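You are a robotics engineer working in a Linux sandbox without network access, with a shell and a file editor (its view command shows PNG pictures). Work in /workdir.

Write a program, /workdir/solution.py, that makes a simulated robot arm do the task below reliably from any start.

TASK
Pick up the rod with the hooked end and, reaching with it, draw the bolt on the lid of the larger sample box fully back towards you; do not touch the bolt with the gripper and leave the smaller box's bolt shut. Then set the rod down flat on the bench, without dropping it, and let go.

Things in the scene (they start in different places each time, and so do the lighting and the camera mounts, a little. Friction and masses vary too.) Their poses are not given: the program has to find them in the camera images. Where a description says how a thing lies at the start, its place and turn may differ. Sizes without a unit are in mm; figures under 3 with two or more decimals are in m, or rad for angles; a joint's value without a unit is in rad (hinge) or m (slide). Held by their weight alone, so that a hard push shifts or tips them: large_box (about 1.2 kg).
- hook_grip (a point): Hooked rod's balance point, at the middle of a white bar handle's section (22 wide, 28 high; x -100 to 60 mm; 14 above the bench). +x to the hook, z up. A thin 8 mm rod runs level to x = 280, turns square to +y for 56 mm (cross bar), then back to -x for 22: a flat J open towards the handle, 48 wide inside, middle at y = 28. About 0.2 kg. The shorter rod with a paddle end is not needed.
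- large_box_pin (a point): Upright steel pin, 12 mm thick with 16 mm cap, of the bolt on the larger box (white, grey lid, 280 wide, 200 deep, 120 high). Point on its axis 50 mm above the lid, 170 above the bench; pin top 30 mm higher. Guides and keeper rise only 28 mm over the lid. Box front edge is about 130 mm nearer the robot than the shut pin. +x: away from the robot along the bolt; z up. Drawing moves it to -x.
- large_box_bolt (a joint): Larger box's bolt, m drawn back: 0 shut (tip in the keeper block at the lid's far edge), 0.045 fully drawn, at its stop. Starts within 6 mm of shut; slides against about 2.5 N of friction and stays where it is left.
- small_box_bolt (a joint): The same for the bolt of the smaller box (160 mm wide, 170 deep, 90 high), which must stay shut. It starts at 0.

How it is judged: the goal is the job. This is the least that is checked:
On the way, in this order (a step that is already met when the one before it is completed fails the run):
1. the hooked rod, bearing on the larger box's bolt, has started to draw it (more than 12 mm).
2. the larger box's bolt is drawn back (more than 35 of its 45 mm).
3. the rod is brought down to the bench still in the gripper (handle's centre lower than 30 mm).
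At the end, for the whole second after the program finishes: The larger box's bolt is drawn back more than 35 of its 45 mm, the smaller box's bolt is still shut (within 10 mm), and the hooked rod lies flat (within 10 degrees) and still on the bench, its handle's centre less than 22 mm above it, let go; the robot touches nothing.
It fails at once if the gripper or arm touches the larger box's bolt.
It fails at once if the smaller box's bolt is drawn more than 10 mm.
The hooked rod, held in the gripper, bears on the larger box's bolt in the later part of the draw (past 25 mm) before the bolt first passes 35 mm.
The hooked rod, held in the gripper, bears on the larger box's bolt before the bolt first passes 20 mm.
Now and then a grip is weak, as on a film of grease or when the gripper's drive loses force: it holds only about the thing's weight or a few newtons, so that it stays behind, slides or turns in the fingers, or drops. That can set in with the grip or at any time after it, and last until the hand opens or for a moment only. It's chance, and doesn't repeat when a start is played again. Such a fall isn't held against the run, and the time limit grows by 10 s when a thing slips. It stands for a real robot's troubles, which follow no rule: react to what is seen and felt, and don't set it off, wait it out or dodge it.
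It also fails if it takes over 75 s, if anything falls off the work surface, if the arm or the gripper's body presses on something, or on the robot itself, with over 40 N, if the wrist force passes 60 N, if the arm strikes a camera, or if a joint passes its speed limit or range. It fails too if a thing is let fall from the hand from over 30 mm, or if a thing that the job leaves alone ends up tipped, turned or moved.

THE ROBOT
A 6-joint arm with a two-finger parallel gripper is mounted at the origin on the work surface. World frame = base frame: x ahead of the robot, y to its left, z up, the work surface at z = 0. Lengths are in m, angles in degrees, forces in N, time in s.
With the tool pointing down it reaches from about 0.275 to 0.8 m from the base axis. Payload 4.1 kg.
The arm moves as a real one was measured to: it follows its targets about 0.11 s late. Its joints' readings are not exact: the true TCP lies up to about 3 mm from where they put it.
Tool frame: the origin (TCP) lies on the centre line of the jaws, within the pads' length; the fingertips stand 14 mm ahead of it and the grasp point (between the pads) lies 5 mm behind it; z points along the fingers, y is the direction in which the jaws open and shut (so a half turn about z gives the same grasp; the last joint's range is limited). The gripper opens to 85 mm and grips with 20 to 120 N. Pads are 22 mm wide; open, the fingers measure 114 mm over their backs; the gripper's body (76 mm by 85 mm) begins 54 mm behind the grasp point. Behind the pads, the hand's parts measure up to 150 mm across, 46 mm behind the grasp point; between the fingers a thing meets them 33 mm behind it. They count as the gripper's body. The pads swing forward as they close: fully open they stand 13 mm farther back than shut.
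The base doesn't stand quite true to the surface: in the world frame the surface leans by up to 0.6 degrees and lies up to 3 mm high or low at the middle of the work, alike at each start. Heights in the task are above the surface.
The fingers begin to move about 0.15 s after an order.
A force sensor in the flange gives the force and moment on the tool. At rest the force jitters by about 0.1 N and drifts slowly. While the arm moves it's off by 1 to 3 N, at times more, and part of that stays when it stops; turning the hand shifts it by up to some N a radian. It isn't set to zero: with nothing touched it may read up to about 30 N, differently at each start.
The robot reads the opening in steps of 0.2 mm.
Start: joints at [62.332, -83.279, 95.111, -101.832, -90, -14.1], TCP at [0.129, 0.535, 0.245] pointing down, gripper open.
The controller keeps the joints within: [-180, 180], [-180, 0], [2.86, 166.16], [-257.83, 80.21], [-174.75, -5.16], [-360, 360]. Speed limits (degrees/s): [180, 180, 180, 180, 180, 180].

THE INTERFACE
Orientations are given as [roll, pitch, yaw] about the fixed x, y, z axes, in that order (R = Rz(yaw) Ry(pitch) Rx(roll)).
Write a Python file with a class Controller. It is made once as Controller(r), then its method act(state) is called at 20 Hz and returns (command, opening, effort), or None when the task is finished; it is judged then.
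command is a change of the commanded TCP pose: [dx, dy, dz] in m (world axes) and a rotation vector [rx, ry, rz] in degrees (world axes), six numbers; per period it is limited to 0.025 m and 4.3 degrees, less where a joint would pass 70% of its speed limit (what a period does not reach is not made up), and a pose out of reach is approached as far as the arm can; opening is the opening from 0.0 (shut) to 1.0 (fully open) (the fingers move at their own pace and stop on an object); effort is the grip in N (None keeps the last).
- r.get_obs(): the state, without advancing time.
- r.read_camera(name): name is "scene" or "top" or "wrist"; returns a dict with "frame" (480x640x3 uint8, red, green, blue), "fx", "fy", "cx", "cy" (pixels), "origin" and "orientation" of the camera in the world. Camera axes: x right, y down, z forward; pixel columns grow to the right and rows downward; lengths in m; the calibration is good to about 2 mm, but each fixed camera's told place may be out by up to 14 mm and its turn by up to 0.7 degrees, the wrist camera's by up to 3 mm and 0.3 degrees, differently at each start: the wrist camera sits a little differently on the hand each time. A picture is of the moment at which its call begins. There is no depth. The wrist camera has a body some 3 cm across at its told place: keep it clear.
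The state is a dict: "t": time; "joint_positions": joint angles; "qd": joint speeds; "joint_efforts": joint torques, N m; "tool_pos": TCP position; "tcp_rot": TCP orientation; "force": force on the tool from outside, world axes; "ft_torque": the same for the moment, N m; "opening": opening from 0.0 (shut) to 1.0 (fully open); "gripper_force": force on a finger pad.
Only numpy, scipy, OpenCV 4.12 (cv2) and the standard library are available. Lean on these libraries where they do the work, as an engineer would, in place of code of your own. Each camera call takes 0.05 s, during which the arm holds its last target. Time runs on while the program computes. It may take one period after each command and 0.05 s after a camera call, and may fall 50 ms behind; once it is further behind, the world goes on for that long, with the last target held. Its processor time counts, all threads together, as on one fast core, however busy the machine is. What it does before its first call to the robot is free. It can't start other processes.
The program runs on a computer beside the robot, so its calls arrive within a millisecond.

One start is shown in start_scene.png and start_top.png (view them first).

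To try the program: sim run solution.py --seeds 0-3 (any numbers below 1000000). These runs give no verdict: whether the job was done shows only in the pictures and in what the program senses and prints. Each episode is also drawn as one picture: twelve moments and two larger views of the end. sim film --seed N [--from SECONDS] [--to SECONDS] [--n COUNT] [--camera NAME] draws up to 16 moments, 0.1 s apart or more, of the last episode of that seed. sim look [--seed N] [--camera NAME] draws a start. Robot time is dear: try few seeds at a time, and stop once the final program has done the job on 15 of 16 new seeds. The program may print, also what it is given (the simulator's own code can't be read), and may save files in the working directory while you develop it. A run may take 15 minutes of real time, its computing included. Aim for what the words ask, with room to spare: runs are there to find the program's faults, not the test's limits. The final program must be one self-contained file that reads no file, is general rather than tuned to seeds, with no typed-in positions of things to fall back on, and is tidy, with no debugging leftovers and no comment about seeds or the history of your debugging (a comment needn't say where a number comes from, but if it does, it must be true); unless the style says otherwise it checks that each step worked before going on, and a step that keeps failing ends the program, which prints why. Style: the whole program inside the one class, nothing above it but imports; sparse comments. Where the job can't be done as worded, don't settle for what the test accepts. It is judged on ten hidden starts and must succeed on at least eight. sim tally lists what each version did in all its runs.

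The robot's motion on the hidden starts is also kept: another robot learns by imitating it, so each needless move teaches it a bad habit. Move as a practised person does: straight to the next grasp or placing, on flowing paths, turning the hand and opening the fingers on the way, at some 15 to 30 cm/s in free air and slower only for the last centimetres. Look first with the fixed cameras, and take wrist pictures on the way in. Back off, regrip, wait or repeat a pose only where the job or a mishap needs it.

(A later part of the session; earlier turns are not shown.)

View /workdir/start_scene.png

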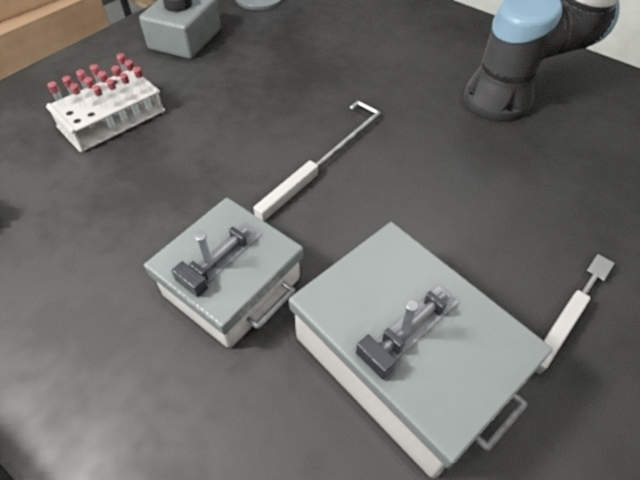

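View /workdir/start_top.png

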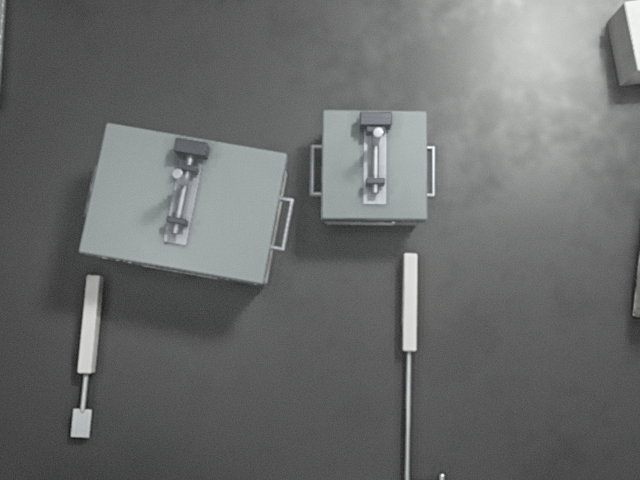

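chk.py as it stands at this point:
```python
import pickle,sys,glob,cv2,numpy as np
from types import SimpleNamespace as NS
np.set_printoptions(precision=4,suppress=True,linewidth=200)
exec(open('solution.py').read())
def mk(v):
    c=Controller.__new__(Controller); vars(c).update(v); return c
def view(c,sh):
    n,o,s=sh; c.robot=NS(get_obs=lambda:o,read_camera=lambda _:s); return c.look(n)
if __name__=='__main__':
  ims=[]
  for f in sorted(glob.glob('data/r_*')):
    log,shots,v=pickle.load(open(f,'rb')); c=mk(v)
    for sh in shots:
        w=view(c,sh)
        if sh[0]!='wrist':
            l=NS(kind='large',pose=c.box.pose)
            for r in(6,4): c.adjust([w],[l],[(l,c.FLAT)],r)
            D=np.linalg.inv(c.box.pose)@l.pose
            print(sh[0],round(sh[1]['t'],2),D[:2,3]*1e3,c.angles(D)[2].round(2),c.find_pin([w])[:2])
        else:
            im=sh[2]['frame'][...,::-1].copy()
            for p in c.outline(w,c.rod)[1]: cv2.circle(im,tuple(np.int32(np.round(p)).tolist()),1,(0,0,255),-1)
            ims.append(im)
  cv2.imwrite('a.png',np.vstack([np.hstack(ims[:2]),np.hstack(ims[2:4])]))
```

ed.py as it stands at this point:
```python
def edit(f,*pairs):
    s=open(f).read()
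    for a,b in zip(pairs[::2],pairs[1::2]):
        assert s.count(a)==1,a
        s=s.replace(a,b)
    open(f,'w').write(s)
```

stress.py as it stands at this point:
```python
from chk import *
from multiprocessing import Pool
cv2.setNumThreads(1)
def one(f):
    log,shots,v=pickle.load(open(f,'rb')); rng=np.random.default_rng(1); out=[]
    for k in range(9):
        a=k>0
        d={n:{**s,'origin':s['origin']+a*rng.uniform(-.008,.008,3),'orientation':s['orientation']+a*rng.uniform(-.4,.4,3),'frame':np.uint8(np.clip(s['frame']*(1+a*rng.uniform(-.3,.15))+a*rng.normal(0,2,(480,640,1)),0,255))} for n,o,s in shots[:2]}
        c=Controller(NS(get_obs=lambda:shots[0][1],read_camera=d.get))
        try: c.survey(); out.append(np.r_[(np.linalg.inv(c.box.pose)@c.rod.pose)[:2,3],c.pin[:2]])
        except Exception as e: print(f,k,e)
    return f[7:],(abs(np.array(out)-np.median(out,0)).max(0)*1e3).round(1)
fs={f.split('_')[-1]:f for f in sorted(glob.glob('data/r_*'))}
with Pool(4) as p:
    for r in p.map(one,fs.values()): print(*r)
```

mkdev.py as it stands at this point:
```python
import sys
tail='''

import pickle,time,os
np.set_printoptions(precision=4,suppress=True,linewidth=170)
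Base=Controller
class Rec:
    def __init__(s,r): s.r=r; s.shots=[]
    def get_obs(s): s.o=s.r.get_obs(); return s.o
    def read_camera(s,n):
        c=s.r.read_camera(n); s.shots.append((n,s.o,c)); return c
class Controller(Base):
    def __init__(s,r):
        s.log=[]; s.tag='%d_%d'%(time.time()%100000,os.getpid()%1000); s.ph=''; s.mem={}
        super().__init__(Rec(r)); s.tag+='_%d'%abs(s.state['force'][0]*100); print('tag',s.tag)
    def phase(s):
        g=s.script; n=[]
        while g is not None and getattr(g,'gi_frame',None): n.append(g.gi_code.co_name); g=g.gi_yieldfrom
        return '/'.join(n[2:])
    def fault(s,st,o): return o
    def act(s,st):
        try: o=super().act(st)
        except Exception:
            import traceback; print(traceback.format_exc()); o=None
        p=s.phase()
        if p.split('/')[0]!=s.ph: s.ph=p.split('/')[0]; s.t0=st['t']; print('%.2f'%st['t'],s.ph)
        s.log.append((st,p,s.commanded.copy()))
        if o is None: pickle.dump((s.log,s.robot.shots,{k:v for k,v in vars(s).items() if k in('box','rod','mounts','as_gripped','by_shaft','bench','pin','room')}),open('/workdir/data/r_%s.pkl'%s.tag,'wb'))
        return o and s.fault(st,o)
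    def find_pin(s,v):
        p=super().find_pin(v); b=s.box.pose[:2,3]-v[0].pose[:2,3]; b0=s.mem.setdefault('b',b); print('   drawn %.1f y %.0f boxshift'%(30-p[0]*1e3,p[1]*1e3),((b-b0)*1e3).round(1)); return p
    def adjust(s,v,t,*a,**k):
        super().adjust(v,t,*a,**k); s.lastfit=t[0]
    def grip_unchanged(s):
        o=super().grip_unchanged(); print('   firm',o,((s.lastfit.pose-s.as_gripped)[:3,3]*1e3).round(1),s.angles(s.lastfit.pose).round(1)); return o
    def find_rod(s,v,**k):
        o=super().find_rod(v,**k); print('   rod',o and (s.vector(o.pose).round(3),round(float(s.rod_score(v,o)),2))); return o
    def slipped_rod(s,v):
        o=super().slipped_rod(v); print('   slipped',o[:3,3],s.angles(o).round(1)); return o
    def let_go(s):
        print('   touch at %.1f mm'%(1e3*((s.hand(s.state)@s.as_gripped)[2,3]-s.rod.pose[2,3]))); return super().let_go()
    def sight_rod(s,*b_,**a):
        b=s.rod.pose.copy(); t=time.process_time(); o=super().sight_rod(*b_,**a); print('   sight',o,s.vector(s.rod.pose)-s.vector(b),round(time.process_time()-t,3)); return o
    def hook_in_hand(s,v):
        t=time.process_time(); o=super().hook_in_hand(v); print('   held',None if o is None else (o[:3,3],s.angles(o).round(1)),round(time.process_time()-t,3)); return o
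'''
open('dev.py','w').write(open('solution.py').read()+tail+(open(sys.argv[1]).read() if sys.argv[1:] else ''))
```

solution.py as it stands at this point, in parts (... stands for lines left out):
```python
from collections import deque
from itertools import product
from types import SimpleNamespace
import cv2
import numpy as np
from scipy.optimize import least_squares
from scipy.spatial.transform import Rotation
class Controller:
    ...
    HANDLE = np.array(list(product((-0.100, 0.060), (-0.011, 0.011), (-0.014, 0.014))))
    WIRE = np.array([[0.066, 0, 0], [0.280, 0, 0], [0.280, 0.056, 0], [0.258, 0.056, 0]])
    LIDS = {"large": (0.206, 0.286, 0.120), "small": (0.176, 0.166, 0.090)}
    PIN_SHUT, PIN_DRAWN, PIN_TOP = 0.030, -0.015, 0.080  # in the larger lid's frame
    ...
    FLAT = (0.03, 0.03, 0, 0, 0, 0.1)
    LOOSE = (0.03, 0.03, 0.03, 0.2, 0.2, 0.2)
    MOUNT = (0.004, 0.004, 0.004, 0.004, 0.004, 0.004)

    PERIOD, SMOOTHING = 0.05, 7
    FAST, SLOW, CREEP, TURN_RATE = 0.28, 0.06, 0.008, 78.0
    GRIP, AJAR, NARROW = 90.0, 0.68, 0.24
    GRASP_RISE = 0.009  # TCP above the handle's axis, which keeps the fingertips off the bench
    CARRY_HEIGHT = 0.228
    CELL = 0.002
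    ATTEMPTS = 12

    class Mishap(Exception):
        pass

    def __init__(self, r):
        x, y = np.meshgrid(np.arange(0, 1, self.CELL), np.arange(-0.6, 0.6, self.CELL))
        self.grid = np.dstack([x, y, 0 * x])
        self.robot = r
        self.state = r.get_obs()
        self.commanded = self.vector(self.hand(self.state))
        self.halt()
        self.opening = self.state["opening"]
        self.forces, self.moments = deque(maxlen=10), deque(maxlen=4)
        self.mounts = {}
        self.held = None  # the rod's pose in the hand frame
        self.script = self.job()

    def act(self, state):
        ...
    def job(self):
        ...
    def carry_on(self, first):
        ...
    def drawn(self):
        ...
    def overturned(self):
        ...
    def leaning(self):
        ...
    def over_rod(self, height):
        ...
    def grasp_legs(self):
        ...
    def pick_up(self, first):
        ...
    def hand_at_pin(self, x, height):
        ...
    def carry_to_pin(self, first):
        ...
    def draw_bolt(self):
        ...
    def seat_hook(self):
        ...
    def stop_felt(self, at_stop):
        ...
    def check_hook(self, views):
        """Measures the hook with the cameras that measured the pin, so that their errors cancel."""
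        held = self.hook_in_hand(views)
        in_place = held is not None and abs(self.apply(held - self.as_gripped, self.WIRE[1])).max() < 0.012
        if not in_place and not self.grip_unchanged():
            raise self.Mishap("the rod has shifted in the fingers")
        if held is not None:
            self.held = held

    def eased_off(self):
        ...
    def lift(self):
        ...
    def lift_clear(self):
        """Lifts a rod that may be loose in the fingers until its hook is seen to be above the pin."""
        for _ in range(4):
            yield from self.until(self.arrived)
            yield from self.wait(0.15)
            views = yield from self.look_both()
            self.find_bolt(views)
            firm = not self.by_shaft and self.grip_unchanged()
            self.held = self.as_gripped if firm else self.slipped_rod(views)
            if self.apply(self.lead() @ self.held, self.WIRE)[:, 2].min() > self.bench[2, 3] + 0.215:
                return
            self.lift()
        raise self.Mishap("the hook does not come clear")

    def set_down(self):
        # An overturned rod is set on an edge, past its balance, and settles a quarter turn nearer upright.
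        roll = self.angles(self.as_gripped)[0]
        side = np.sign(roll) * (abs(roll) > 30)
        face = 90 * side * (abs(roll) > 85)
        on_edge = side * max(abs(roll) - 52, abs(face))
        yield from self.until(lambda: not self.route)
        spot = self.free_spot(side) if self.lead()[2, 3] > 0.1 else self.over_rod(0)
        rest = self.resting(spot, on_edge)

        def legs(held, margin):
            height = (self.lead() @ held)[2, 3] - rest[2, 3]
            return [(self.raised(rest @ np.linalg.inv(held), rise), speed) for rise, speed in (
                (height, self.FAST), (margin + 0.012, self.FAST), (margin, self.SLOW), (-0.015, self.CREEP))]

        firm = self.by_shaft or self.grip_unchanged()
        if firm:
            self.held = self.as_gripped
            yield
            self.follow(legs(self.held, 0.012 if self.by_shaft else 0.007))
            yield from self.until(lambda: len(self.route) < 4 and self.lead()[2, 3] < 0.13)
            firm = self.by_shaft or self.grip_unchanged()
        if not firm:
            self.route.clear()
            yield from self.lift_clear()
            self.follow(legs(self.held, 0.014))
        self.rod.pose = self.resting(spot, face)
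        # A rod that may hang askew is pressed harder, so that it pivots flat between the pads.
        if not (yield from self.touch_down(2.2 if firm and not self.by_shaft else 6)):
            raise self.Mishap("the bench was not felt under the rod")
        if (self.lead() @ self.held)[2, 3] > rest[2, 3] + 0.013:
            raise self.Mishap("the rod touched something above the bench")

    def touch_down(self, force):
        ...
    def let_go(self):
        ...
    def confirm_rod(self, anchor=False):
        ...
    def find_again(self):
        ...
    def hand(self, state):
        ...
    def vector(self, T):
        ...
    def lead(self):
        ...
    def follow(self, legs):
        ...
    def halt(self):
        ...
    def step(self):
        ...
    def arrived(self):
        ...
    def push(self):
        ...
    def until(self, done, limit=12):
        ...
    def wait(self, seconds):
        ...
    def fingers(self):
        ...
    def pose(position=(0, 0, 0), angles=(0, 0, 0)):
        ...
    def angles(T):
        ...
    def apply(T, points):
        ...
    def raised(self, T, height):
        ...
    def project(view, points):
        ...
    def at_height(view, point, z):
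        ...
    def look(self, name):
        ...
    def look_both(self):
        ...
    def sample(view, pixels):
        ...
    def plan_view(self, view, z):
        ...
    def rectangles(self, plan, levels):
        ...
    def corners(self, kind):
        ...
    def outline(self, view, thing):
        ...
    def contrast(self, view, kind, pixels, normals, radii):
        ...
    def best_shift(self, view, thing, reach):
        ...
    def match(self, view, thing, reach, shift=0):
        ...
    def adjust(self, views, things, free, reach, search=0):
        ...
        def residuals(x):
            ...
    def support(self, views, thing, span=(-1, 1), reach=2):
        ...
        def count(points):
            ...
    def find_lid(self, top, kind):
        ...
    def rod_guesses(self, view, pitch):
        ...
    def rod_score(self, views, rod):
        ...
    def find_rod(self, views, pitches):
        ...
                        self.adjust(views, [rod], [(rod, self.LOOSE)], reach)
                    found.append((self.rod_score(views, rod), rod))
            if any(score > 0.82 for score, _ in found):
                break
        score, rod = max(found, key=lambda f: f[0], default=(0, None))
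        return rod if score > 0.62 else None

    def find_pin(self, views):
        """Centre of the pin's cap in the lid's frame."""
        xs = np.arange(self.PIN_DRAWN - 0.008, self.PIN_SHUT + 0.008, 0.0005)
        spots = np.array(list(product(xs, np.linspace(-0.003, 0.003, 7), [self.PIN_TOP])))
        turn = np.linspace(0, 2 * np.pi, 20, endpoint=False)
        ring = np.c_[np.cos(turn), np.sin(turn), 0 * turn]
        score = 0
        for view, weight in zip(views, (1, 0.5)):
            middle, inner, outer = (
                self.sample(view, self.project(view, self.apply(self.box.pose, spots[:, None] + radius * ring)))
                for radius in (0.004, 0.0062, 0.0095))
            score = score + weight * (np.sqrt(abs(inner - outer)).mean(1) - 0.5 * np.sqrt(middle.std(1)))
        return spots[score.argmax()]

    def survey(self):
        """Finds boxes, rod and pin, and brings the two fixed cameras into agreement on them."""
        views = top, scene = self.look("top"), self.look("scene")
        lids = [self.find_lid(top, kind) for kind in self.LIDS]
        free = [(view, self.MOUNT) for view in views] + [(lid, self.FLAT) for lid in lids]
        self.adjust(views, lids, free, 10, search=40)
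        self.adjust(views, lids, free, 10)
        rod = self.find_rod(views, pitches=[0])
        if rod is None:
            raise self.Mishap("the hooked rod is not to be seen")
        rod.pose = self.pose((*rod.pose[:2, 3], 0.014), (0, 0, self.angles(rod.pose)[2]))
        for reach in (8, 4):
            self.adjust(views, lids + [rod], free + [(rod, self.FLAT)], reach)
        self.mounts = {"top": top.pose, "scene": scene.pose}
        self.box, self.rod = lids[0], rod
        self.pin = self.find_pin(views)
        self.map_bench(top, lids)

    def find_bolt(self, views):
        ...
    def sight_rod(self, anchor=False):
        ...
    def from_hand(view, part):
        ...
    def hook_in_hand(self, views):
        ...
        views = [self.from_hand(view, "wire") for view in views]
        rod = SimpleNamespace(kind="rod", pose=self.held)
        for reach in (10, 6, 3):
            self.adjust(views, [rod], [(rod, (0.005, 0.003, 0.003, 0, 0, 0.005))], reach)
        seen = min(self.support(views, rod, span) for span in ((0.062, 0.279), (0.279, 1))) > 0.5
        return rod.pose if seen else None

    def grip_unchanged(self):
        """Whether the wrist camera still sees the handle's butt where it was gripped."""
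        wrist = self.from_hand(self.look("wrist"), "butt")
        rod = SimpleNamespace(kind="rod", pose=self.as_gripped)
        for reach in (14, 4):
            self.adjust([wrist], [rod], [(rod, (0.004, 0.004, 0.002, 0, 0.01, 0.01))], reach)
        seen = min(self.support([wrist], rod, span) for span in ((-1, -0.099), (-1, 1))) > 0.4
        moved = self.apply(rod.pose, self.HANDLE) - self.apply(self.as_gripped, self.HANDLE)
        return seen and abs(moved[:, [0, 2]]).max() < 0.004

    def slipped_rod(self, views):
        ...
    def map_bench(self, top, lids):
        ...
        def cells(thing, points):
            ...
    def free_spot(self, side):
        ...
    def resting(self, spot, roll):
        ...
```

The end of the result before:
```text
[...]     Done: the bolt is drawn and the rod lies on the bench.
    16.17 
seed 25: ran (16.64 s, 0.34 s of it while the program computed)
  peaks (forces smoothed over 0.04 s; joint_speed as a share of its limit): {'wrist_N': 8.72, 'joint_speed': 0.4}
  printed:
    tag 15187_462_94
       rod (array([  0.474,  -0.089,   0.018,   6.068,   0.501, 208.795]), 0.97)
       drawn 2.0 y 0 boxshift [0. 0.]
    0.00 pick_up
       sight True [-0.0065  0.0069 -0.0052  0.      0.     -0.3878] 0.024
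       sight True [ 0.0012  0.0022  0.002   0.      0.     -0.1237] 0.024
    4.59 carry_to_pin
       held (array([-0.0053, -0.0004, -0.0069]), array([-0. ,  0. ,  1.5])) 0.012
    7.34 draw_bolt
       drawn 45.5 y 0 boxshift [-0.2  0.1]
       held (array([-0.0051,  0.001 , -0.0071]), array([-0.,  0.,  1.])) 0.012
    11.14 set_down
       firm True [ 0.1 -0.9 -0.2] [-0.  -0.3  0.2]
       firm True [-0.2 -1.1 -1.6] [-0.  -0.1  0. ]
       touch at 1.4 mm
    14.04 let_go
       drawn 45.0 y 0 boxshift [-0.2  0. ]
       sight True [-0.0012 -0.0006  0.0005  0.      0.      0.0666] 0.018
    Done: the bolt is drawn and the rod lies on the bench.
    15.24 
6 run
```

```bash
cd /workdir; python3 - <<'E'
from chk import *
log,shots,v=pickle.load(open(glob.glob('data/r_*188_502.pkl')[0],'rb')); c=mk(v); r={'top':[],'scene':[]}
for s in shots:
    if s[0]!='wrist' and (11<s[1]['t']<16 or s[1]['t']>26):
        w=view(c,s); x,y=np.int32(c.project(w,c.apply(c.box.pose,(.005,0,.06)))); print(s[0],s[1]['t'],c.find_pin([w]))
        r[s[0]].append(cv2.resize(s[2]['frame'][y-50:y+50,x-50:x+50,::-1],None,fx=5,fy=5,interpolation=cv2.INTER_CUBIC))
cv2.imwrite('a.png',np.vstack([np.hstack(x) for x in r.values()]))
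E
```

View /workdir/a.png

```text
top 11.9333 [-0.0155 -0.001   0.08  ]
scene 12.0333 [-0.0205  0.      0.08  ]
top 15.7333 [0.025 0.001 0.08 ]
scene 15.8333 [-0.0195  0.      0.08  ]
top 26.8333 [0.0245 0.001  0.08  ]
scene 26.9333 [-0.015 -0.001  0.08 ]
```

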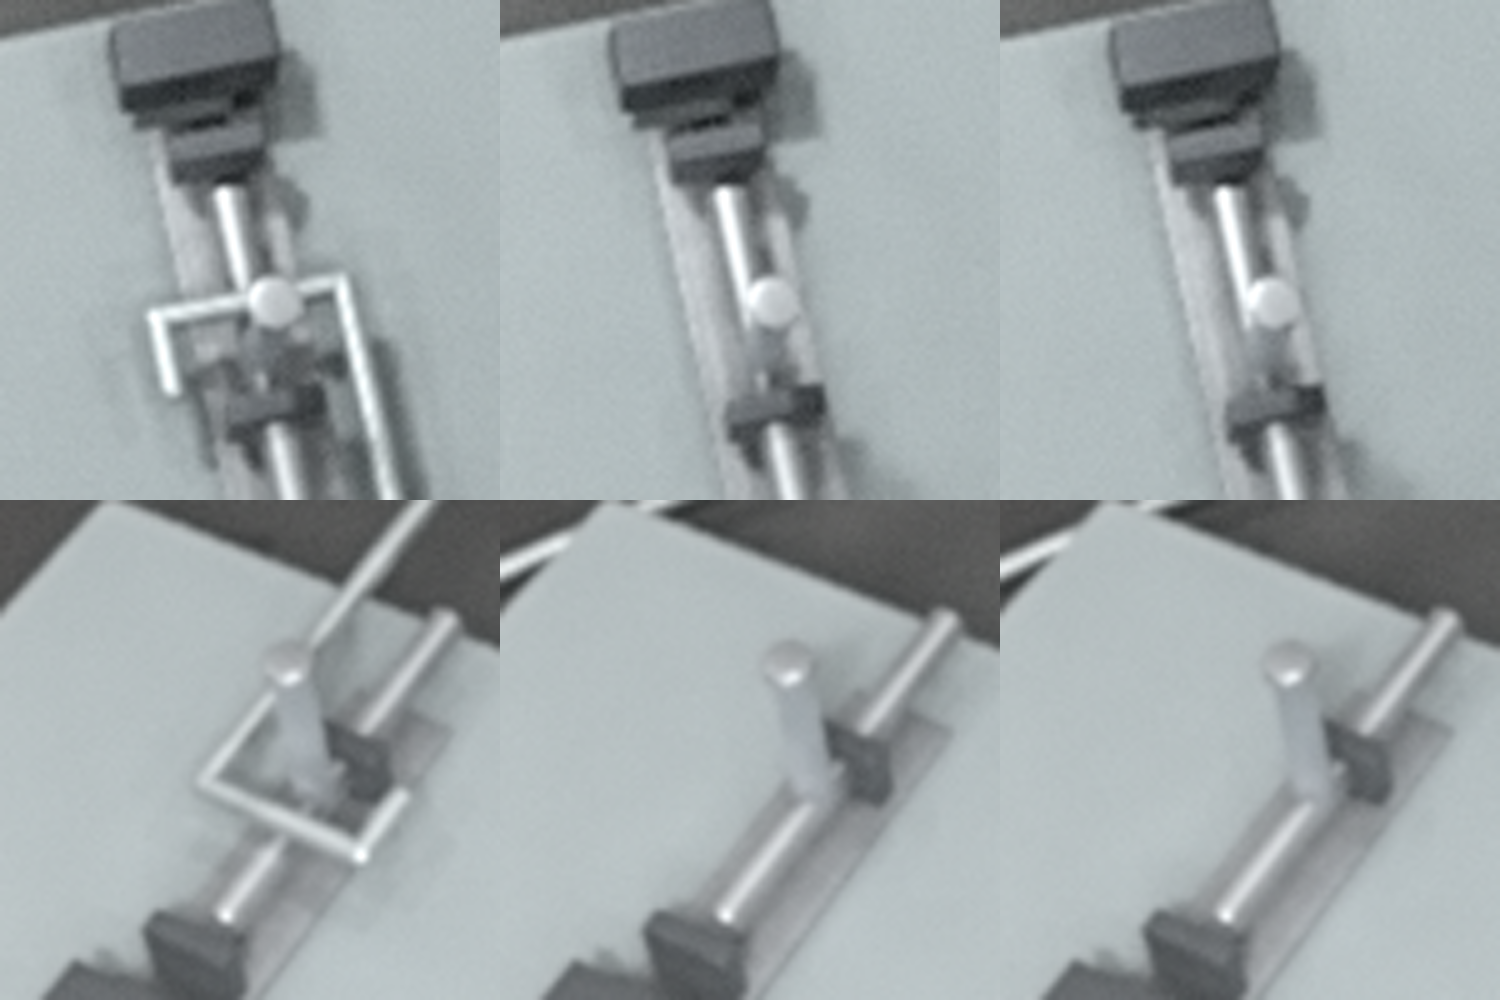

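```bash
cd /workdir; cat > pins.py <<'E'
from chk import *
from multiprocessing import Pool
cv2.setNumThreads(1)
xs=np.arange(-.023,.038,.0005); spots=np.array(list(product(xs,np.linspace(-.003,.003,7),[.08])))
turn=np.linspace(0,2*np.pi,20,endpoint=False); ring=np.c_[np.cos(turn),np.sin(turn),0*turn]
def one(f):
    log,shots,v=pickle.load(open(f,'rb')); d={n:s for n,o,s in shots[:2]}
    c=Controller(NS(get_obs=lambda:shots[0][1],read_camera=d.get)); c.survey(); out=[]; sh0=None
    for a,b in zip(shots,shots[1:]):
        if a[0]!='top': continue
        p=max((l for l in log if l[0]['t']<=a[1]['t']+1e-6),key=lambda l:l[0]['t'])[1].split('/')[0]
        if p in('carry_to_pin','hook_pin'): continue
        vs=[view(c,a),view(c,b)]; c.find_bolt(vs)
        S=[[c.sample(w,c.project(w,c.apply(c.box.pose,spots[:,None]+r*ring))) for r in(.004,.0062,.0095)] for w in vs]
        if sh0 is None: i=np.linalg.norm(spots-c.pin,axis=1).argmin(); sh0=[s[0][i].mean() for s in S]
        row=[]
        for k in((0,0),(.3,0),(.3,.3),(.5,.3)):
            sc=sum(w*(np.sqrt(abs(i-o)).mean(1)-.5*np.sqrt(m.std(1))-kk*np.sqrt(np.hypot(m.mean(1)-s0,8))) for (m,i,o),w,s0,kk in zip(S,(1,.5),sh0,k))
            x=spots[sc.argmax(),0]; row+=[30-x*1e3,sc.max()-sc[abs(spots[:,0]-x)>.004].max()]
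        out.append((f[7:-4],round(a[1]['t'],1),p,np.round(row,1)))
    return out
with Pool(4) as p: R=sum(p.map(one,sorted(glob.glob('data/r_*'))),[])
print(len(R),np.min([r[3] for r in R],0))
for r in R:
    if r[3][1::2].min()<.9 or np.ptp(r[3][::2])>1: print(*r)
E
OMP_NUM_THREADS=1 python3 pins.py
```

```text
105 [-0.5  0.  -0.5  1.  -0.5  1.2 -0.5  1.2]
15042_264_751 10.4 draw_bolt [45.5  1.2 44.   2.1 44.   2.3 44.   2.8]
15170_188_502 11.9 draw_bolt [45.5  0.7 45.5  2.1 45.5  2.1 45.5  2.1]
15170_188_502 15.7 let_go [ 5.5  0.1 45.5  1.2 45.5  1.2 45.5  1.2]
15170_188_502 22.6 draw_bolt [45.5  0.5 45.5  2.  45.5  2.  45.5  2. ]
15170_188_502 26.8 let_go [45.5  0.  45.   1.4 45.   1.3 45.   1.4]
15187_443_229 16.1 let_go [45.   0.8 45.   2.4 45.   2.5 45.   3.3]
88225_645_549 10.1 draw_bolt [45.5  0.5 45.5  2.3 45.5  2.4 45.5  3.1]
88779_6_325 25.4 draw_bolt [44.5  0.3 44.5  2.1 44.5  2.1 44.5  2.5]
88779_6_325 29.5 let_go [44.5  0.7 44.5  2.  44.5  2.  44.5  2.2]
```

```bash
cd /workdir; python3 - <<'E'
from ed import edit
s=open('solution.py').read()
a=s.index('    def find_pin');b=s.index('    def survey')
s=s[:a]+'''    def find_pin(self, views):
        """Centre of the pin's cap in the lid's frame. Its shade is learnt at the start, when the bolt is shut."""
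        nearest = self.PIN_DRAWN if self.cap_shades else self.PIN_SHUT - 0.002
        xs = np.arange(nearest - 0.008, self.PIN_SHUT + 0.005, 0.0005)
        spots = np.array(list(product(xs, np.linspace(-0.003, 0.003, 7), [self.PIN_TOP])))
        turn = np.linspace(0, 2 * np.pi, 20, endpoint=False)
        ring = np.c_[np.cos(turn), np.sin(turn), 0 * turn]
        scores, shades = [], []
        for view in views:
            middle, inner, outer = (
                self.sample(view, self.project(view, self.apply(self.box.pose, spots[:, None] + radius * ring)))
                for radius in (0.004, 0.0062, 0.0095))
            scores.append(np.sqrt(abs(inner - outer)).mean(1) - 0.5 * np.sqrt(middle.std(1)))
            shades.append(middle.mean(1))
        for score, shade, known in zip(scores, shades, self.cap_shades):
            score -= 0.35 * np.sqrt(np.hypot(shade - known, 8))
        best = np.argmax(scores[0] + 0.5 * scores[1])
        self.cap_shades = self.cap_shades or [shade[best] for shade in shades]
        return spots[best]

'''+s[b:]
open('solution.py','w').write(s)
edit('solution.py','        self.mounts = {}\n','        self.mounts, self.cap_shades = {}, []\n',
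'''    def grip_unchanged(self):
        """Whether the wrist camera still sees the handle's butt where it was gripped."""''','''    def slip(self):
        """How far the wrist camera sees the handle to have moved since it was gripped."""''',
'return seen and abs(moved[:, [0, 2]]).max() < 0.004','return abs(moved[:, [0, 2]]).max() if seen else np.inf',
'not in_place and not self.grip_unchanged()','not in_place and self.slip() > self.SLIP_LIMIT',
'not self.by_shaft and self.grip_unchanged()','not self.by_shaft and self.slip() < self.SLIP_LIMIT',
'''        firm = self.by_shaft or self.grip_unchanged()
        if firm:''','''        slip = 0 if self.by_shaft else self.slip()
        firm = slip < self.SLIP_LIMIT
        if firm:''','self.by_shaft or self.grip_unchanged()','self.by_shaft or self.slip() < self.SLIP_LIMIT','else 0.007))','else 0.005 + slip))',
'    CELL = 0.002\n','    SLIP_LIMIT = 0.006\n    CELL = 0.002\n')
edit('mkdev.py','def grip_unchanged','def slip','super().grip_unchanged()','super().slip()',"'   firm',o,","'   slip %.1f'%(o*1e3),")
E
python3 -m pyflakes solution.py; OMP_NUM_THREADS=1 python3 stress.py; cat solution.py
```

```text
88454_30_609.pkl [0.3 0.2 0.5 1. ]
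13065_743_606.pkl [0.4 0.1 0.5 0. ]
13101_400_389.pkl [0.5 0.1 1.  1. ]
13137_901_909.pkl [0.5 0.6 0.5 1. ]
13156_702_473.pkl [0.5 0.5 0.5 0. ]
15087_455_290.pkl [0.3 0.1 0.5 1. ]
15042_264_751.pkl [0.3 0.2 1.  1. ]
15170_184_1295.pkl [0.3 0.3 0.5 1. ]
15170_188_502.pkl [0.4 0.2 0.  0. ]
15170_189_1582.pkl [0.4 0.3 0.5 0. ]
15170_191_746.pkl [0.3 0.4 0.5 1. ]
15187_443_229.pkl [0.4 0.3 0.  1. ]
15187_462_94.pkl [0.2 0.2 0.5 1. ]
87871_689_174.pkl [1.9 0.4 0.5 0. ]
87871_690_604.pkl [0.5 0.8 0.5 0. ]
88030_594_45.pkl [0.5 0.5 0.5 1. ]
88225_645_549.pkl [0.4 0.2 0.5 0. ]
88225_648_1365.pkl [0.4 0.2 0.5 0. ]
88225_649_268.pkl [0.3 0.2 0.5 0. ]
88779_6_325.pkl [0.2 0.2 0.5 0. ]
88508_886_23.pkl [0.4 0.4 0.5 1. ]
from collections import deque
from itertools import product
from types import SimpleNamespace

import cv2
import numpy as np
from scipy.optimize import least_squares
from scipy.spatial.transform import Rotation


class Controller:
    """Draws the larger box's bolt with the hooked rod, then lays the rod down.

    Poses are 4x4 matrices. The hand frame sits at the TCP with the axes of a
    squarely held rod: x towards the hook, z up.
    """

    HANDLE = np.array(list(product((-0.100, 0.060), (-0.011, 0.011), (-0.014, 0.014))))
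    WIRE = np.array([[0.066, 0, 0], [0.280, 0, 0], [0.280, 0.056, 0], [0.258, 0.056, 0]])
    LIDS = {"large": (0.206, 0.286, 0.120), "small": (0.176, 0.166, 0.090)}
    PIN_SHUT, PIN_DRAWN, PIN_TOP = 0.030, -0.015, 0.080  # in the larger lid's frame

    # Freedom of a pose in a fit: standard deviations of its shift (m) and turn (rad).
    FLAT = (0.03, 0.03, 0, 0, 0, 0.1)
    LOOSE = (0.03, 0.03, 0.03, 0.2, 0.2, 0.2)
    MOUNT = (0.004, 0.004, 0.004, 0.004, 0.004, 0.004)

    PERIOD, SMOOTHING = 0.05, 7
    FAST, SLOW, CREEP, TURN_RATE = 0.28, 0.06, 0.008, 78.0
    GRIP, AJAR, NARROW = 90.0, 0.68, 0.24
    GRASP_RISE = 0.009  # TCP above the handle's axis, which keeps the fingertips off the bench
    CARRY_HEIGHT = 0.228
    SLIP_LIMIT = 0.006
    CELL = 0.002
    ATTEMPTS = 12

    class Mishap(Exception):
        pass

    def __init__(self, r):
        x, y = np.meshgrid(np.arange(0, 1, self.CELL), np.arange(-0.6, 0.6, self.CELL))
        self.grid = np.dstack([x, y, 0 * x])
        self.robot = r
        self.state = r.get_obs()
        self.commanded = self.vector(self.hand(self.state))
        self.halt()
        self.opening = self.state["opening"]
        self.forces, self.moments = deque(maxlen=10), deque(maxlen=4)
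        self.mounts, self.cap_shades = {}, []
        self.held = None  # the rod's pose in the hand frame
        self.script = self.job()

    def act(self, state):
        self.state = state
        self.forces.append(state["force"])
        self.moments.append(state["ft_torque"])
        try:
            if self.held is not None and state["opening"] < 0.5 * self.grip_width:
                self.held = None
                if state["tool_pos"][2] > 0.11:
                    self.rod = None
                self.script.throw(self.Mishap("the rod slipped out of the fingers"))
            else:
                next(self.script)
        except StopIteration:
            return None
        except self.Mishap as reason:
            print(f"Giving up: {reason}.")
            return None
        return self.step(), self.opening, self.GRIP

    # ---- the job ----

    def job(self):
        self.survey()
        troubles = []
        for attempt in range(self.ATTEMPTS):
            try:
                yield from self.carry_on(first=attempt == 0)
                if self.drawn() and not self.overturned():
                    print("Done: the bolt is drawn and the rod lies on the bench.")
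                    return
            except self.Mishap as reason:
                print(f"At {self.state['t']:.1f} s: {reason}.")
                self.route.clear()
                troubles.append(str(reason))
                if troubles.count(str(reason)) == 4:
                    raise
        raise self.Mishap("too many mishaps")

    def carry_on(self, first):
        """One grip's worth of the job. A rod still held after a mishap is laid down for a fresh grip."""
        if self.held is not None:
            yield from self.lift_clear()
        else:
            if self.rod is None:
                yield from self.find_again()
            yield from self.pick_up(first)
            if self.by_shaft or (self.drawn() and self.leaning()):
                self.lift()
            elif self.drawn():
                self.follow([(self.raised(self.lead(), 0.04), 0.15)])
            else:
                yield from self.carry_to_pin(first)
                yield from self.draw_bolt()
        yield from self.set_down()
        yield from self.let_go()

    def drawn(self):
        return self.pin[0] < self.PIN_DRAWN + 0.0035

    def overturned(self):
        return abs(self.angles(self.rod.pose)[0]) > 20

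    def leaning(self):
        return abs(self.angles(self.rod.pose)[1]) > 3

    def over_rod(self, height):
        return self.pose(self.rod.pose[:3, 3], self.angles(self.rod.pose) * (0, 1, 1)) @ self.pose((0, 0, height))

    def grasp_legs(self):
        if self.by_shaft:
            # The round shaft can be taken with the hand tilted against the coming quarter turn.
            tilt = np.copysign(22, self.angles(self.rod.pose)[0])
            grasp = self.over_rod(0) @ self.pose((0.078, 0, 0), (tilt, 0, 0))
            legs = (0.05, 0.2), (0.014, self.SLOW), (0.005, self.CREEP)
        else:
            grasp = self.rod.pose
            legs = (self.GRASP_RISE + 0.015, 0.2), (self.GRASP_RISE, self.SLOW)
        return [(grasp @ self.pose((0, 0, back)), speed) for back, speed in legs]

    def pick_up(self, first):
        self.by_shaft = self.overturned()
        self.opening = self.AJAR
        if self.state["gripper_force"] > 1:
            yield from self.fingers()
        if first:
            self.follow([(self.over_rod(0.14), self.FAST)])
            yield from self.until(lambda: np.linalg.norm(self.state["tool_pos"] - self.rod.pose[:3, 3]) < 0.21)
            self.sight_rod(anchor=True)
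        descent = self.grasp_legs()
        self.follow([(self.over_rod(0.14 if first else 0.11), self.FAST)] + descent)
        yield from self.until(lambda: len(self.route) <= len(descent))
        yield from self.wait(0.35 if first else 0.25)
        self.confirm_rod(anchor=first)
        self.follow(self.grasp_legs())
        if self.by_shaft:
            self.opening = self.NARROW
            yield from self.touch_down(2.2)
        else:
            yield from self.until(lambda: not self.route)
            yield from self.wait(0.15)
        self.opening = 0.0
        yield from self.until(self.arrived, limit=25)
        yield from self.fingers()
        self.grip_width = self.state["opening"]
        if abs(self.grip_width * 0.085 - (0.006 if self.by_shaft else 0.021)) > 0.004:
            raise self.Mishap("the fingers did not close squarely on the rod")
        held = np.linalg.inv(self.hand(self.state)) @ self.rod.pose
        self.held = self.as_gripped = self.pose(held[:3, 3] * (1, 0, 1), (self.angles(held)[0], 0, 0))

    def hand_at_pin(self, x, height):
        """Hand pose in which the middle of the cross bar would touch a pin at x in the lid's frame."""
        rod = self.box.pose @ self.pose((x - 0.270, -0.028, height - self.LIDS["large"][2]))
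        return rod @ np.linalg.inv(self.held)

    def carry_to_pin(self, first):
        hand, hover = self.eased_off(), self.hand_at_pin(self.pin[0] + 0.018, self.CARRY_HEIGHT)
        start, end = self.vector(hand), self.vector(hover)
        # After a mishap the rod may lie close to things, so it rises fully before it swings.
        high = start + (0.35 if first else 0) * (end - start)
        self.follow([(self.raised(hand, 0.004), self.SLOW), (self.raised(hand, 0.11), 0.22),
                     (self.pose((*high[:2], end[2]), high[3:]), self.FAST), (hover, self.FAST)])
        yield from self.until(lambda: not self.route)
        yield
        self.check_hook((yield from self.look_both()))
        yield from self.wait(0.1)

    def draw_bolt(self):
        stop = self.PIN_DRAWN
        for _ in range(3):
            height = yield from self.seat_hook()
            at_stop = self.hand_at_pin(stop, height)
            self.follow([(self.hand_at_pin(np.clip(self.pin[0] - 0.010, stop, stop + 0.004), height), 0.05),
                         (self.hand_at_pin(stop - 0.004, height), 0.012)])
            yield from self.until(lambda: self.arrived() or self.stop_felt(at_stop))
            self.halt()
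            self.pin[0] = stop
            self.lift()
            yield from self.wait(0.35)
            views = yield from self.look_both()
            self.find_bolt(views)
            self.check_hook(views)
            if self.drawn():
                return
        raise self.Mishap("the bolt does not come fully back")

    def seat_hook(self):
        """Sinks the cross bar behind the pin onto the bolt and returns the height at which it presses lightly.

        Without that load the loose box can slide as easily as its bolt.
        """
        x = self.pin[0]
        self.follow([(self.hand_at_pin(x + 0.013, 0.168), 0.15), (self.hand_at_pin(x - 0.001, 0.157), 0.035),
                     (self.hand_at_pin(max(x - 0.013, self.PIN_DRAWN), 0.120), 0.03)])
        yield from self.until(lambda: len(self.route) < 2, limit=7)
        if not (yield from self.touch_down(1.8)):
            raise self.Mishap("the bolt was not felt under the hook")
        self.trail.extend([self.commanded] * self.SMOOTHING)
        return self.commanded[2] - self.hand_at_pin(x, 0)[2, 3]

    def stop_felt(self, at_stop):
        """The stop shows more clearly in the wrist's moment than in its force."""
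        along, across = self.box.pose[:3, :2].T
        pull = -np.array(self.moments) @ across
        return (self.state["tool_pos"] - at_stop[:3, 3]) @ along < 0.005 and pull[-1] - pull.min() > 0.15

    def check_hook(self, views):
        """Measures the hook with the cameras that measured the pin, so that their errors cancel."""
        held = self.hook_in_hand(views)
        in_place = held is not None and abs(self.apply(held - self.as_gripped, self.WIRE[1])).max() < 0.012
        if not in_place and self.slip() > self.SLIP_LIMIT:
            raise self.Mishap("the rod has shifted in the fingers")
        if held is not None:
            self.held = held

    def eased_off(self):
        """The present hand pose, advanced if need be so that the cross bar can rise past the pin's cap."""
        rod = self.lead() @ self.held
        x, y, _ = self.apply(np.linalg.inv(rod) @ self.box.pose, self.pin)
        hooked = 0.258 < x < 0.282 and 0 < y < 0.056
        return self.pose(rod[:3, 0] * 0.011 * hooked) @ self.lead()

    def lift(self):
        hand = self.eased_off()
        lowest = self.apply(hand @ self.held, self.WIRE)[:, 2].min()
        rise = max(self.bench[2, 3] + self.CARRY_HEIGHT - lowest, 0.004)
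        self.follow([(self.raised(hand, 0.004), self.SLOW), (self.raised(hand, rise), 0.18)])

    def lift_clear(self):
        """Lifts a rod that may be loose in the fingers until its hook is seen to be above the pin."""
        for _ in range(4):
            yield from self.until(self.arrived)
            yield from self.wait(0.15)
            views = yield from self.look_both()
            self.find_bolt(views)
            firm = not self.by_shaft and self.slip() < self.SLIP_LIMIT
            self.held = self.as_gripped if firm else self.slipped_rod(views)
            if self.apply(self.lead() @ self.held, self.WIRE)[:, 2].min() > self.bench[2, 3] + 0.215:
                return
            self.lift()
        raise self.Mishap("the hook does not come clear")

    def set_down(self):
        # An overturned rod is set on an edge, past its balance, and settles a quarter turn nearer upright.
        roll = self.angles(self.as_gripped)[0]
        side = np.sign(roll) * (abs(roll) > 30)
        face = 90 * side * (abs(roll) > 85)
        on_edge = side * max(abs(roll) - 52, abs(face))
        yield from self.until(lambda: not self.route)
        spot = self.free_spot(side) if self.lead()[2, 3] > 0.1 else self.over_rod(0)
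        rest = self.resting(spot, on_edge)

        def legs(held, margin):
            height = (self.lead() @ held)[2, 3] - rest[2, 3]
            return [(self.raised(rest @ np.linalg.inv(held), rise), speed) for rise, speed in (
                (height, self.FAST), (margin + 0.012, self.FAST), (margin, self.SLOW), (-0.015, self.CREEP))]

        slip = 0 if self.by_shaft else self.slip()
        firm = slip < self.SLIP_LIMIT
        if firm:
            self.held = self.as_gripped
            yield
            self.follow(legs(self.held, 0.012 if self.by_shaft else 0.005 + slip))
            yield from self.until(lambda: len(self.route) < 4 and self.lead()[2, 3] < 0.13)
            firm = self.by_shaft or self.slip() < self.SLIP_LIMIT
        if not firm:
            self.route.clear()
            yield from self.lift_clear()
            self.follow(legs(self.held, 0.014))
        self.rod.pose = self.resting(spot, face)
        # A rod that may hang askew is pressed harder, so that it pivots flat between the pads.
        if not (yield from self.touch_down(2.2 if firm and not self.by_shaft else 6)):
            raise self.Mishap("the bench was not felt under the rod")
        if (self.lead() @ self.held)[2, 3] > rest[2, 3] + 0.013:
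            raise self.Mishap("the rod touched something above the bench")

    def touch_down(self, force):
        yield from self.until(lambda: len(self.route) < 3)
        yield from self.until(lambda: self.push()[2] > force or self.arrived())
        touched = not self.arrived()
        self.halt()
        return touched

    def let_go(self):
        self.held, self.opening = None, 0.15 if self.by_shaft else self.AJAR
        yield from self.wait(0.3)
        self.forces.clear()
        self.follow([(self.lead() @ self.pose((0, 0, 0.03)), 0.15), (self.over_rod(0.095), 0.2)])
        yield from self.wait(0.35)
        self.opening = self.AJAR
        yield from self.until(self.arrived)
        self.find_bolt((yield from self.look_both()))
        self.confirm_rod()

    def confirm_rod(self, anchor=False):
        if not self.sight_rod(anchor):
            self.rod = None
            self.halt()
            raise self.Mishap("the handle does not lie under the hand")

    def find_again(self):
        """Takes the arm out of the fixed cameras' way and looks for the rod."""
        self.opening = self.AJAR
        x, y, z, _, _, yaw = self.vector(self.lead())
        self.follow([(self.raised(self.lead(), max(0.27 - z, 0)), self.FAST)])
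        for turn in (45, 70):
            bearing = min(np.arctan2(y, x) + np.radians(turn), np.radians(62))
            aside = self.pose((0.45 * np.cos(bearing), 0.45 * np.sin(bearing), 0.27), (0, 0, yaw))
< truncated lines 341-534 >
...(np.maximum(inner - outer, 0))
        weights = 1 / (abs(normals @ normals.T) > 0.9).sum(1)  # short edges count as much as long ones
        return shifts[(weights @ strength).argmax()]

    def match(self, view, thing, reach, shift=0):
        """Outline points with the pixels at which the picture shows them."""
        points, pixels, normals, radii = self.outline(view, thing)
        if not len(points):
            return points, pixels, normals
        trials = (pixels + shift)[:, None] + np.arange(-reach, reach + 0.1, 0.25)[:, None] * normals[:, None]
        strength = self.contrast(view, thing.kind, trials, normals, radii)
        mid = strength[:, 1:-1]
        peaks = (mid >= strength[:, :-2]) & (mid > strength[:, 2:]) & (mid > np.maximum(7, 0.3 * mid.max(1))[:, None])
        # Side faces add edges: a lid's top ends at the innermost, the handle's silhouette at the outermost.
        order = np.arange(mid.shape[1]) * (-1 if thing.kind in self.LIDS else 1)
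        best = np.where(peaks, np.where(radii[:, None] > 0, mid, order), -np.inf).argmax(1)
        # Where the hook is seen in line with the shaft, a match says nothing about it.
        neck, bend = self.project(view, self.apply(thing.pose, self.WIRE[:2]))
        off_shaft = abs((pixels - bend) @ ((bend - neck)[::-1] * (1, -1))) > 5 * np.linalg.norm(bend - neck)
        found = peaks.any(1) & (off_shaft | (radii == 0) | (points[:, 1] == 0))
        return points[found], trials[found, best[found] + 1], normals[found]

    def adjust(self, views, things, free, reach, search=0):
        """Moves the free (view or thing, freedom) pairs so that the outlines fall on the pictures' edges."""
        matches = [(v, t, *self.match(v, t, reach, self.best_shift(v, t, search) if search else 0))
                   for v in views for t in things]
        starts = [item.pose for item, _ in free]
        freedom = np.array([f for _, f in free], float)
        tolerance = max(reach / 4, search)

        def residuals(x):
            steps = np.zeros_like(freedom)
            steps[freedom > 0] = x * freedom[freedom > 0]
            for (item, _), start, step in zip(free, starts, steps):
                change = np.eye(4)
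                change[:3, :3], change[:3, 3] = cv2.Rodrigues(step[3:])[0], step[:3]
                item.pose = start @ change
            miss = np.concatenate([((self.project(v, self.apply(t.pose, points)) - pixels) * normals).sum(1)
                                   for v, t, points, pixels, normals in matches])
            return np.r_[np.sign(miss) * tolerance * np.sqrt(np.log1p((miss / tolerance) ** 2)), x]

        residuals(least_squares(residuals, np.zeros(np.count_nonzero(freedom)), ftol=1e-3, max_nfev=10).x)

    def support(self, views, thing, span=(-1, 1), reach=2):
        """Share of the outline, within a span of the thing's x, that the pictures bear out."""
        def count(points):
            return np.count_nonzero((points[:, 0] > span[0]) & (points[:, 0] < span[1]))

        found = sum(count(self.match(view, thing, reach)[0]) for view in views)
        return found / max(8, sum(count(self.outline(view, thing)[0]) for view in views))

    # ---- finding things ----

    def find_lid(self, top, kind):
        """Searches for the lid's outline round a plain inside; glare rules out going by brightness."""
        height, cell, half = self.LIDS[kind][2], 2 * self.CELL, 46
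        edges = cv2.dilate(cv2.Canny(self.plan_view(top, height), 25, 50), np.ones((3, 3), np.uint8))
        edges = cv2.pyrDown(np.float32(edges))
        guesses = []
        for yaw in range(-36, 37, 3):
            ring = cv2.convexHull(np.float32(self.apply(self.pose(angles=(0, 0, yaw)), self.corners(kind))[:, :2]))
            template = np.zeros((2 * half + 1,) * 2, np.float32)
            for scale, weight in ((1, 1), (0.8, -1)):
                cv2.polylines(template, [np.int32(np.round(ring * scale / cell + half))], True, weight)
            _, score, _, corner = cv2.minMaxLoc(cv2.matchTemplate(edges, template, cv2.TM_CCORR))
            guesses.append((score, *(self.grid[0, 0, :2] + (np.array(corner) + half) * cell), yaw))
        for _, x, y, yaw in sorted(guesses, reverse=True)[:5]:
            lid = SimpleNamespace(kind=kind, pose=self.pose((x, y, height), (0, 0, yaw)))
            for reach in (10, 5):
                self.adjust([top], [lid], [(lid, self.FLAT)], reach)
            if self.support([top], lid) > 0.65:
                return lid
        raise self.Mishap(f"the {kind} box is not to be seen")

    def rod_guesses(self, view, pitch):
        plan = self.plan_view(view, 0.02)
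        for operation, size in ((cv2.MORPH_OPEN, 7), (cv2.MORPH_TOPHAT, 27)):
            plan = cv2.morphologyEx(plan, operation, np.ones((size, size), np.uint8))
        bars = [b for b in self.rectangles(plan, (20, 35, 55, 80, 110)) if 0.11 < b[2] < 0.23 and b[3] < 0.045]
        taken = []
        for centre, axis, length, _ in sorted(bars, key=lambda bar: abs(bar[2] - 0.16)):
            if any(np.linalg.norm(centre - other) < 0.03 for other in taken):
                continue
            taken.append(centre)
            for half in (axis * length / 2, -axis * length / 2):
                butt = np.r_[centre - half, 0.02]
                neck = self.at_height(view, np.r_[centre + half, 0.02], 0.02 + 0.16 * np.sin(np.radians(pitch)))
                run = neck - butt
                yield self.pose(butt + 0.625 * run - (0, 0, 0.006), (0, -pitch, np.degrees(np.arctan2(run[1], run[0]))))

    def rod_score(self, views, rod):
        spans = (-1, 0.062), (0.062, 0.17), (0.17, 0.279), (0.279, 1)
        return np.average([self.support(views, rod, span) for span in spans], weights=(2, 2, 2, 1))

    def find_rod(self, views, pitches):
        """The hooked rod, lying on the bench or leaning on something, either way up."""
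        found = []
        for pitch, view in product(pitches, views):
            for guess in self.rod_guesses(view, pitch):
                shaft = SimpleNamespace(kind="rod", pose=guess)
                for reach in (14, 7):
                    self.adjust(views, [shaft], [(shaft, self.LOOSE * np.array([1, 1, 1, 0, 1, 1]))], reach)
                if self.support(views, shaft, (0.13, 0.279)) < 0.3:
                    continue
                rolls = [SimpleNamespace(kind="rod", pose=shaft.pose @ self.pose(angles=(roll, 0, 0)))
                         for roll in range(0, 360, 18)]
                for rod in sorted(rolls, key=lambda r: -self.support(views, r, (0.25, 1), reach=4))[:4]:
                    for reach in (6, 3):
                        self.adjust(views, [rod], [(rod, self.LOOSE)], reach)
                    found.append((self.rod_score(views, rod), rod))
            if any(score > 0.82 for score, _ in found):
                break
        score, rod = max(found, key=lambda f: f[0], default=(0, None))
        return rod if score > 0.62 else None

    def find_pin(self, views):
        """Centre of the pin's cap in the lid's frame. Its shade is learnt at the start, when the bolt is shut."""
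        nearest = self.PIN_DRAWN if self.cap_shades else self.PIN_SHUT - 0.002
        xs = np.arange(nearest - 0.008, self.PIN_SHUT + 0.005, 0.0005)
        spots = np.array(list(product(xs, np.linspace(-0.003, 0.003, 7), [self.PIN_TOP])))
        turn = np.linspace(0, 2 * np.pi, 20, endpoint=False)
        ring = np.c_[np.cos(turn), np.sin(turn), 0 * turn]
        scores, shades = [], []
        for view in views:
            middle, inner, outer = (
                self.sample(view, self.project(view, self.apply(self.box.pose, spots[:, None] + radius * ring)))
                for radius in (0.004, 0.0062, 0.0095))
            scores.append(np.sqrt(abs(inner - outer)).mean(1) - 0.5 * np.sqrt(middle.std(1)))
            shades.append(middle.mean(1))
        for score, shade, known in zip(scores, shades, self.cap_shades):
            score -= 0.35 * np.sqrt(np.hypot(shade - known, 8))
        best = np.argmax(scores[0] + 0.5 * scores[1])
        self.cap_shades = self.cap_shades or [shade[best] for shade in shades]
        return spots[best]

    def survey(self):
        """Finds boxes, rod and pin, and brings the two fixed cameras into agreement on them."""
        views = top, scene = self.look("top"), self.look("scene")
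        lids = [self.find_lid(top, kind) for kind in self.LIDS]
        free = [(view, self.MOUNT) for view in views] + [(lid, self.FLAT) for lid in lids]
        self.adjust(views, lids, free, 10, search=40)
        self.adjust(views, lids, free, 10)
        rod = self.find_rod(views, pitches=[0])
        if rod is None:
            raise self.Mishap("the hooked rod is not to be seen")
        rod.pose = self.pose((*rod.pose[:2, 3], 0.014), (0, 0, self.angles(rod.pose)[2]))
        for reach in (8, 4):
            self.adjust(views, lids + [rod], free + [(rod, self.FLAT)], reach)
        self.mounts = {"top": top.pose, "scene": scene.pose}
        self.box, self.rod = lids[0], rod
        self.pin = self.find_pin(views)
        self.map_bench(top, lids)

    def find_bolt(self, views):
        self.adjust(views[:1], [self.box], [(self.box, self.FLAT)], 8, search=33)
        self.adjust(views, [self.box], [(self.box, self.FLAT)], 4)
        self.pin = self.find_pin(views)

    def sight_rod(self, anchor=False):
        """Refines the lying rod's pose with the wrist camera; anchoring moves the whole survey along with it."""
        wrist = self.look("wrist")
        handle = SimpleNamespace(kind="handle", pose=self.rod.pose)
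        upright = np.arange(3) == abs(handle.pose[2, :3]).argmax()
        freedom = np.r_[np.where(upright, 0.001, 0.02), 0.05 * upright]
        self.adjust([wrist], [handle], [(handle, np.r_[0.02 * ~upright, 0.05 * upright])], 12, search=36)
        for reach in (20, 10, 5):
            self.adjust([wrist], [handle], [(handle, freedom)], reach)
        if min(self.support([wrist], handle, span) for span in ((-1, -0.09), (-1, 1), (0.05, 1))) < 0.5:
            return False
        if anchor:
            for pose in (self.bench, self.box.pose, *self.mounts.values()):
                pose[:3, 3] += handle.pose[:3, 3] - self.rod.pose[:3, 3]
        self.rod.pose = handle.pose
        return True

    # ---- the rod in the hand ----

    @staticmethod
    def from_hand(view, part):
        """The view in the hand's frame, limited to the part of the rod that the gripper does not hide."""
        return SimpleNamespace(**{**vars(view), "pose": np.linalg.inv(view.hand) @ view.pose, "part": part})

    def hook_in_hand(self, views):
        """The rod's pose in the hand by the fixed cameras, or None if the hook is not near its last place."""
        views = [self.from_hand(view, "wire") for view in views]
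        rod = SimpleNamespace(kind="rod", pose=self.held)
        for reach in (10, 6, 3):
            self.adjust(views, [rod], [(rod, (0.005, 0.003, 0.003, 0, 0, 0.005))], reach)
        seen = min(self.support(views, rod, span) for span in ((0.062, 0.279), (0.279, 1))) > 0.5
        return rod.pose if seen else None

    def slip(self):
        """How far the wrist camera sees the handle to have moved since it was gripped."""
        wrist = self.from_hand(self.look("wrist"), "butt")
        rod = SimpleNamespace(kind="rod", pose=self.as_gripped)
        for reach in (14, 4):
            self.adjust([wrist], [rod], [(rod, (0.004, 0.004, 0.002, 0, 0.01, 0.01))], reach)
        seen = min(self.support([wrist], rod, span) for span in ((-1, -0.099), (-1, 1))) > 0.4
        moved = self.apply(rod.pose, self.HANDLE) - self.apply(self.as_gripped, self.HANDLE)
        return abs(moved[:, [0, 2]]).max() if seen else np.inf

    def slipped_rod(self, views):
        """The pose in the hand of a rod that has slid or pivoted between the pads."""
        views = [self.from_hand(view, "wire") for view in views] + [self.from_hand(self.look("wrist"), "butt")]
        poses = [self.pose(angles=(0, pitch, 0)) @ self.as_gripped @ self.pose((slide, 0, -0.004))
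                 for pitch in range(-40, 61, 4) for slide in np.arange(-0.02, 0.07, 0.02)]
        rods = [SimpleNamespace(kind="rod", pose=pose) for pose in poses + [self.held]]
        rods = sorted(rods, key=lambda rod: -self.support(views, rod, reach=8))[:8]
        for rod, reach in product(rods, (14, 8, 4)):
            self.adjust(views, [rod], [(rod, (0.01, 0.004, 0.004, 0, 0.05, 0.01))], reach)
        best = max(rods, key=lambda rod: self.support(views, rod))
        if self.support(views, best) < 0.35:
            raise self.Mishap("the rod is not to be seen in the hand")
        return best.pose

    # ---- room on the bench ----

    def map_bench(self, top, lids):
        """Distance from each bench cell to the nearest thing other than the hooked rod."""
        def cells(thing, points):
            return np.int32((self.apply(thing.pose, points) - self.grid[0, 0])[:, :2] / self.CELL)

        taken = cv2.Canny(self.plan_view(top, 0), 60, 120)
        cv2.polylines(taken, [cells(self.rod, [(-0.1, 0, 0), *self.WIRE])], False, 0, 32)
        pixels = self.project(top, self.grid)
        taken[np.any((pixels < 0) | (pixels > top.grey.shape[::-1]), axis=2)] = 255
        for lid in lids:
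            cv2.fillConvexPoly(taken, cv2.convexHull(cells(lid, self.corners(lid.kind))), 255)
        self.room = cv2.distanceTransform(255 - taken, cv2.DIST_L2, 5) * self.CELL
        self.bench = self.pose(self.grid[0, 0])

    def free_spot(self, side):
        """The quickest place to reach with room for the rod, and for a hand leaning to its left (1) or right (-1)."""
        x0, y0, _, _, _, yaw0 = self.vector(self.lead())
        x, y, yaw = (a.ravel() for a in np.meshgrid(
            np.arange(0.3, 0.6, 0.02), np.arange(-0.36, 0.37, 0.03), np.arange(170, 460, 10)))
        place, heading = x + 1j * y, np.exp(1j * np.radians(yaw))
        grip = -self.as_gripped[0, 3]
        spine = np.r_[np.linspace(-0.1, 0.28, 11), 0.28 + 0.056j, grip + side * np.array([0.08j, 0.16j, 0.23j])]
        spots = place[:, None] + heading[:, None] * spine
        cells = np.float32((np.dstack([spots.real, spots.imag]) - self.bench[:2, 3]) / self.CELL)
        room = cv2.remap(self.room, cells, None, cv2.INTER_NEAREST)
        lack = np.maximum(np.where(abs(spine - grip) < 0.04, 0.09, 0.05) - room, 0).max(1)
        wrist = place + heading * (grip + side * 0.22j)
        lack += np.maximum(0.34 + 0.08 * abs(side) - abs(wrist), 0)
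        best = np.argmin(np.hypot(np.hypot(x - x0, y - y0) / self.FAST, (yaw - yaw0) / self.TURN_RATE) + 200 * lack)
        return self.pose((x[best], y[best], 0), (0, 0, yaw[best]))

    def resting(self, spot, roll):
        rod = self.pose((*spot[:2, 3], 0), (roll, 0, self.angles(spot)[2]))
        return self.raised(rod, self.bench[2, 3] - self.apply(rod, self.HANDLE)[:, 2].min())
```

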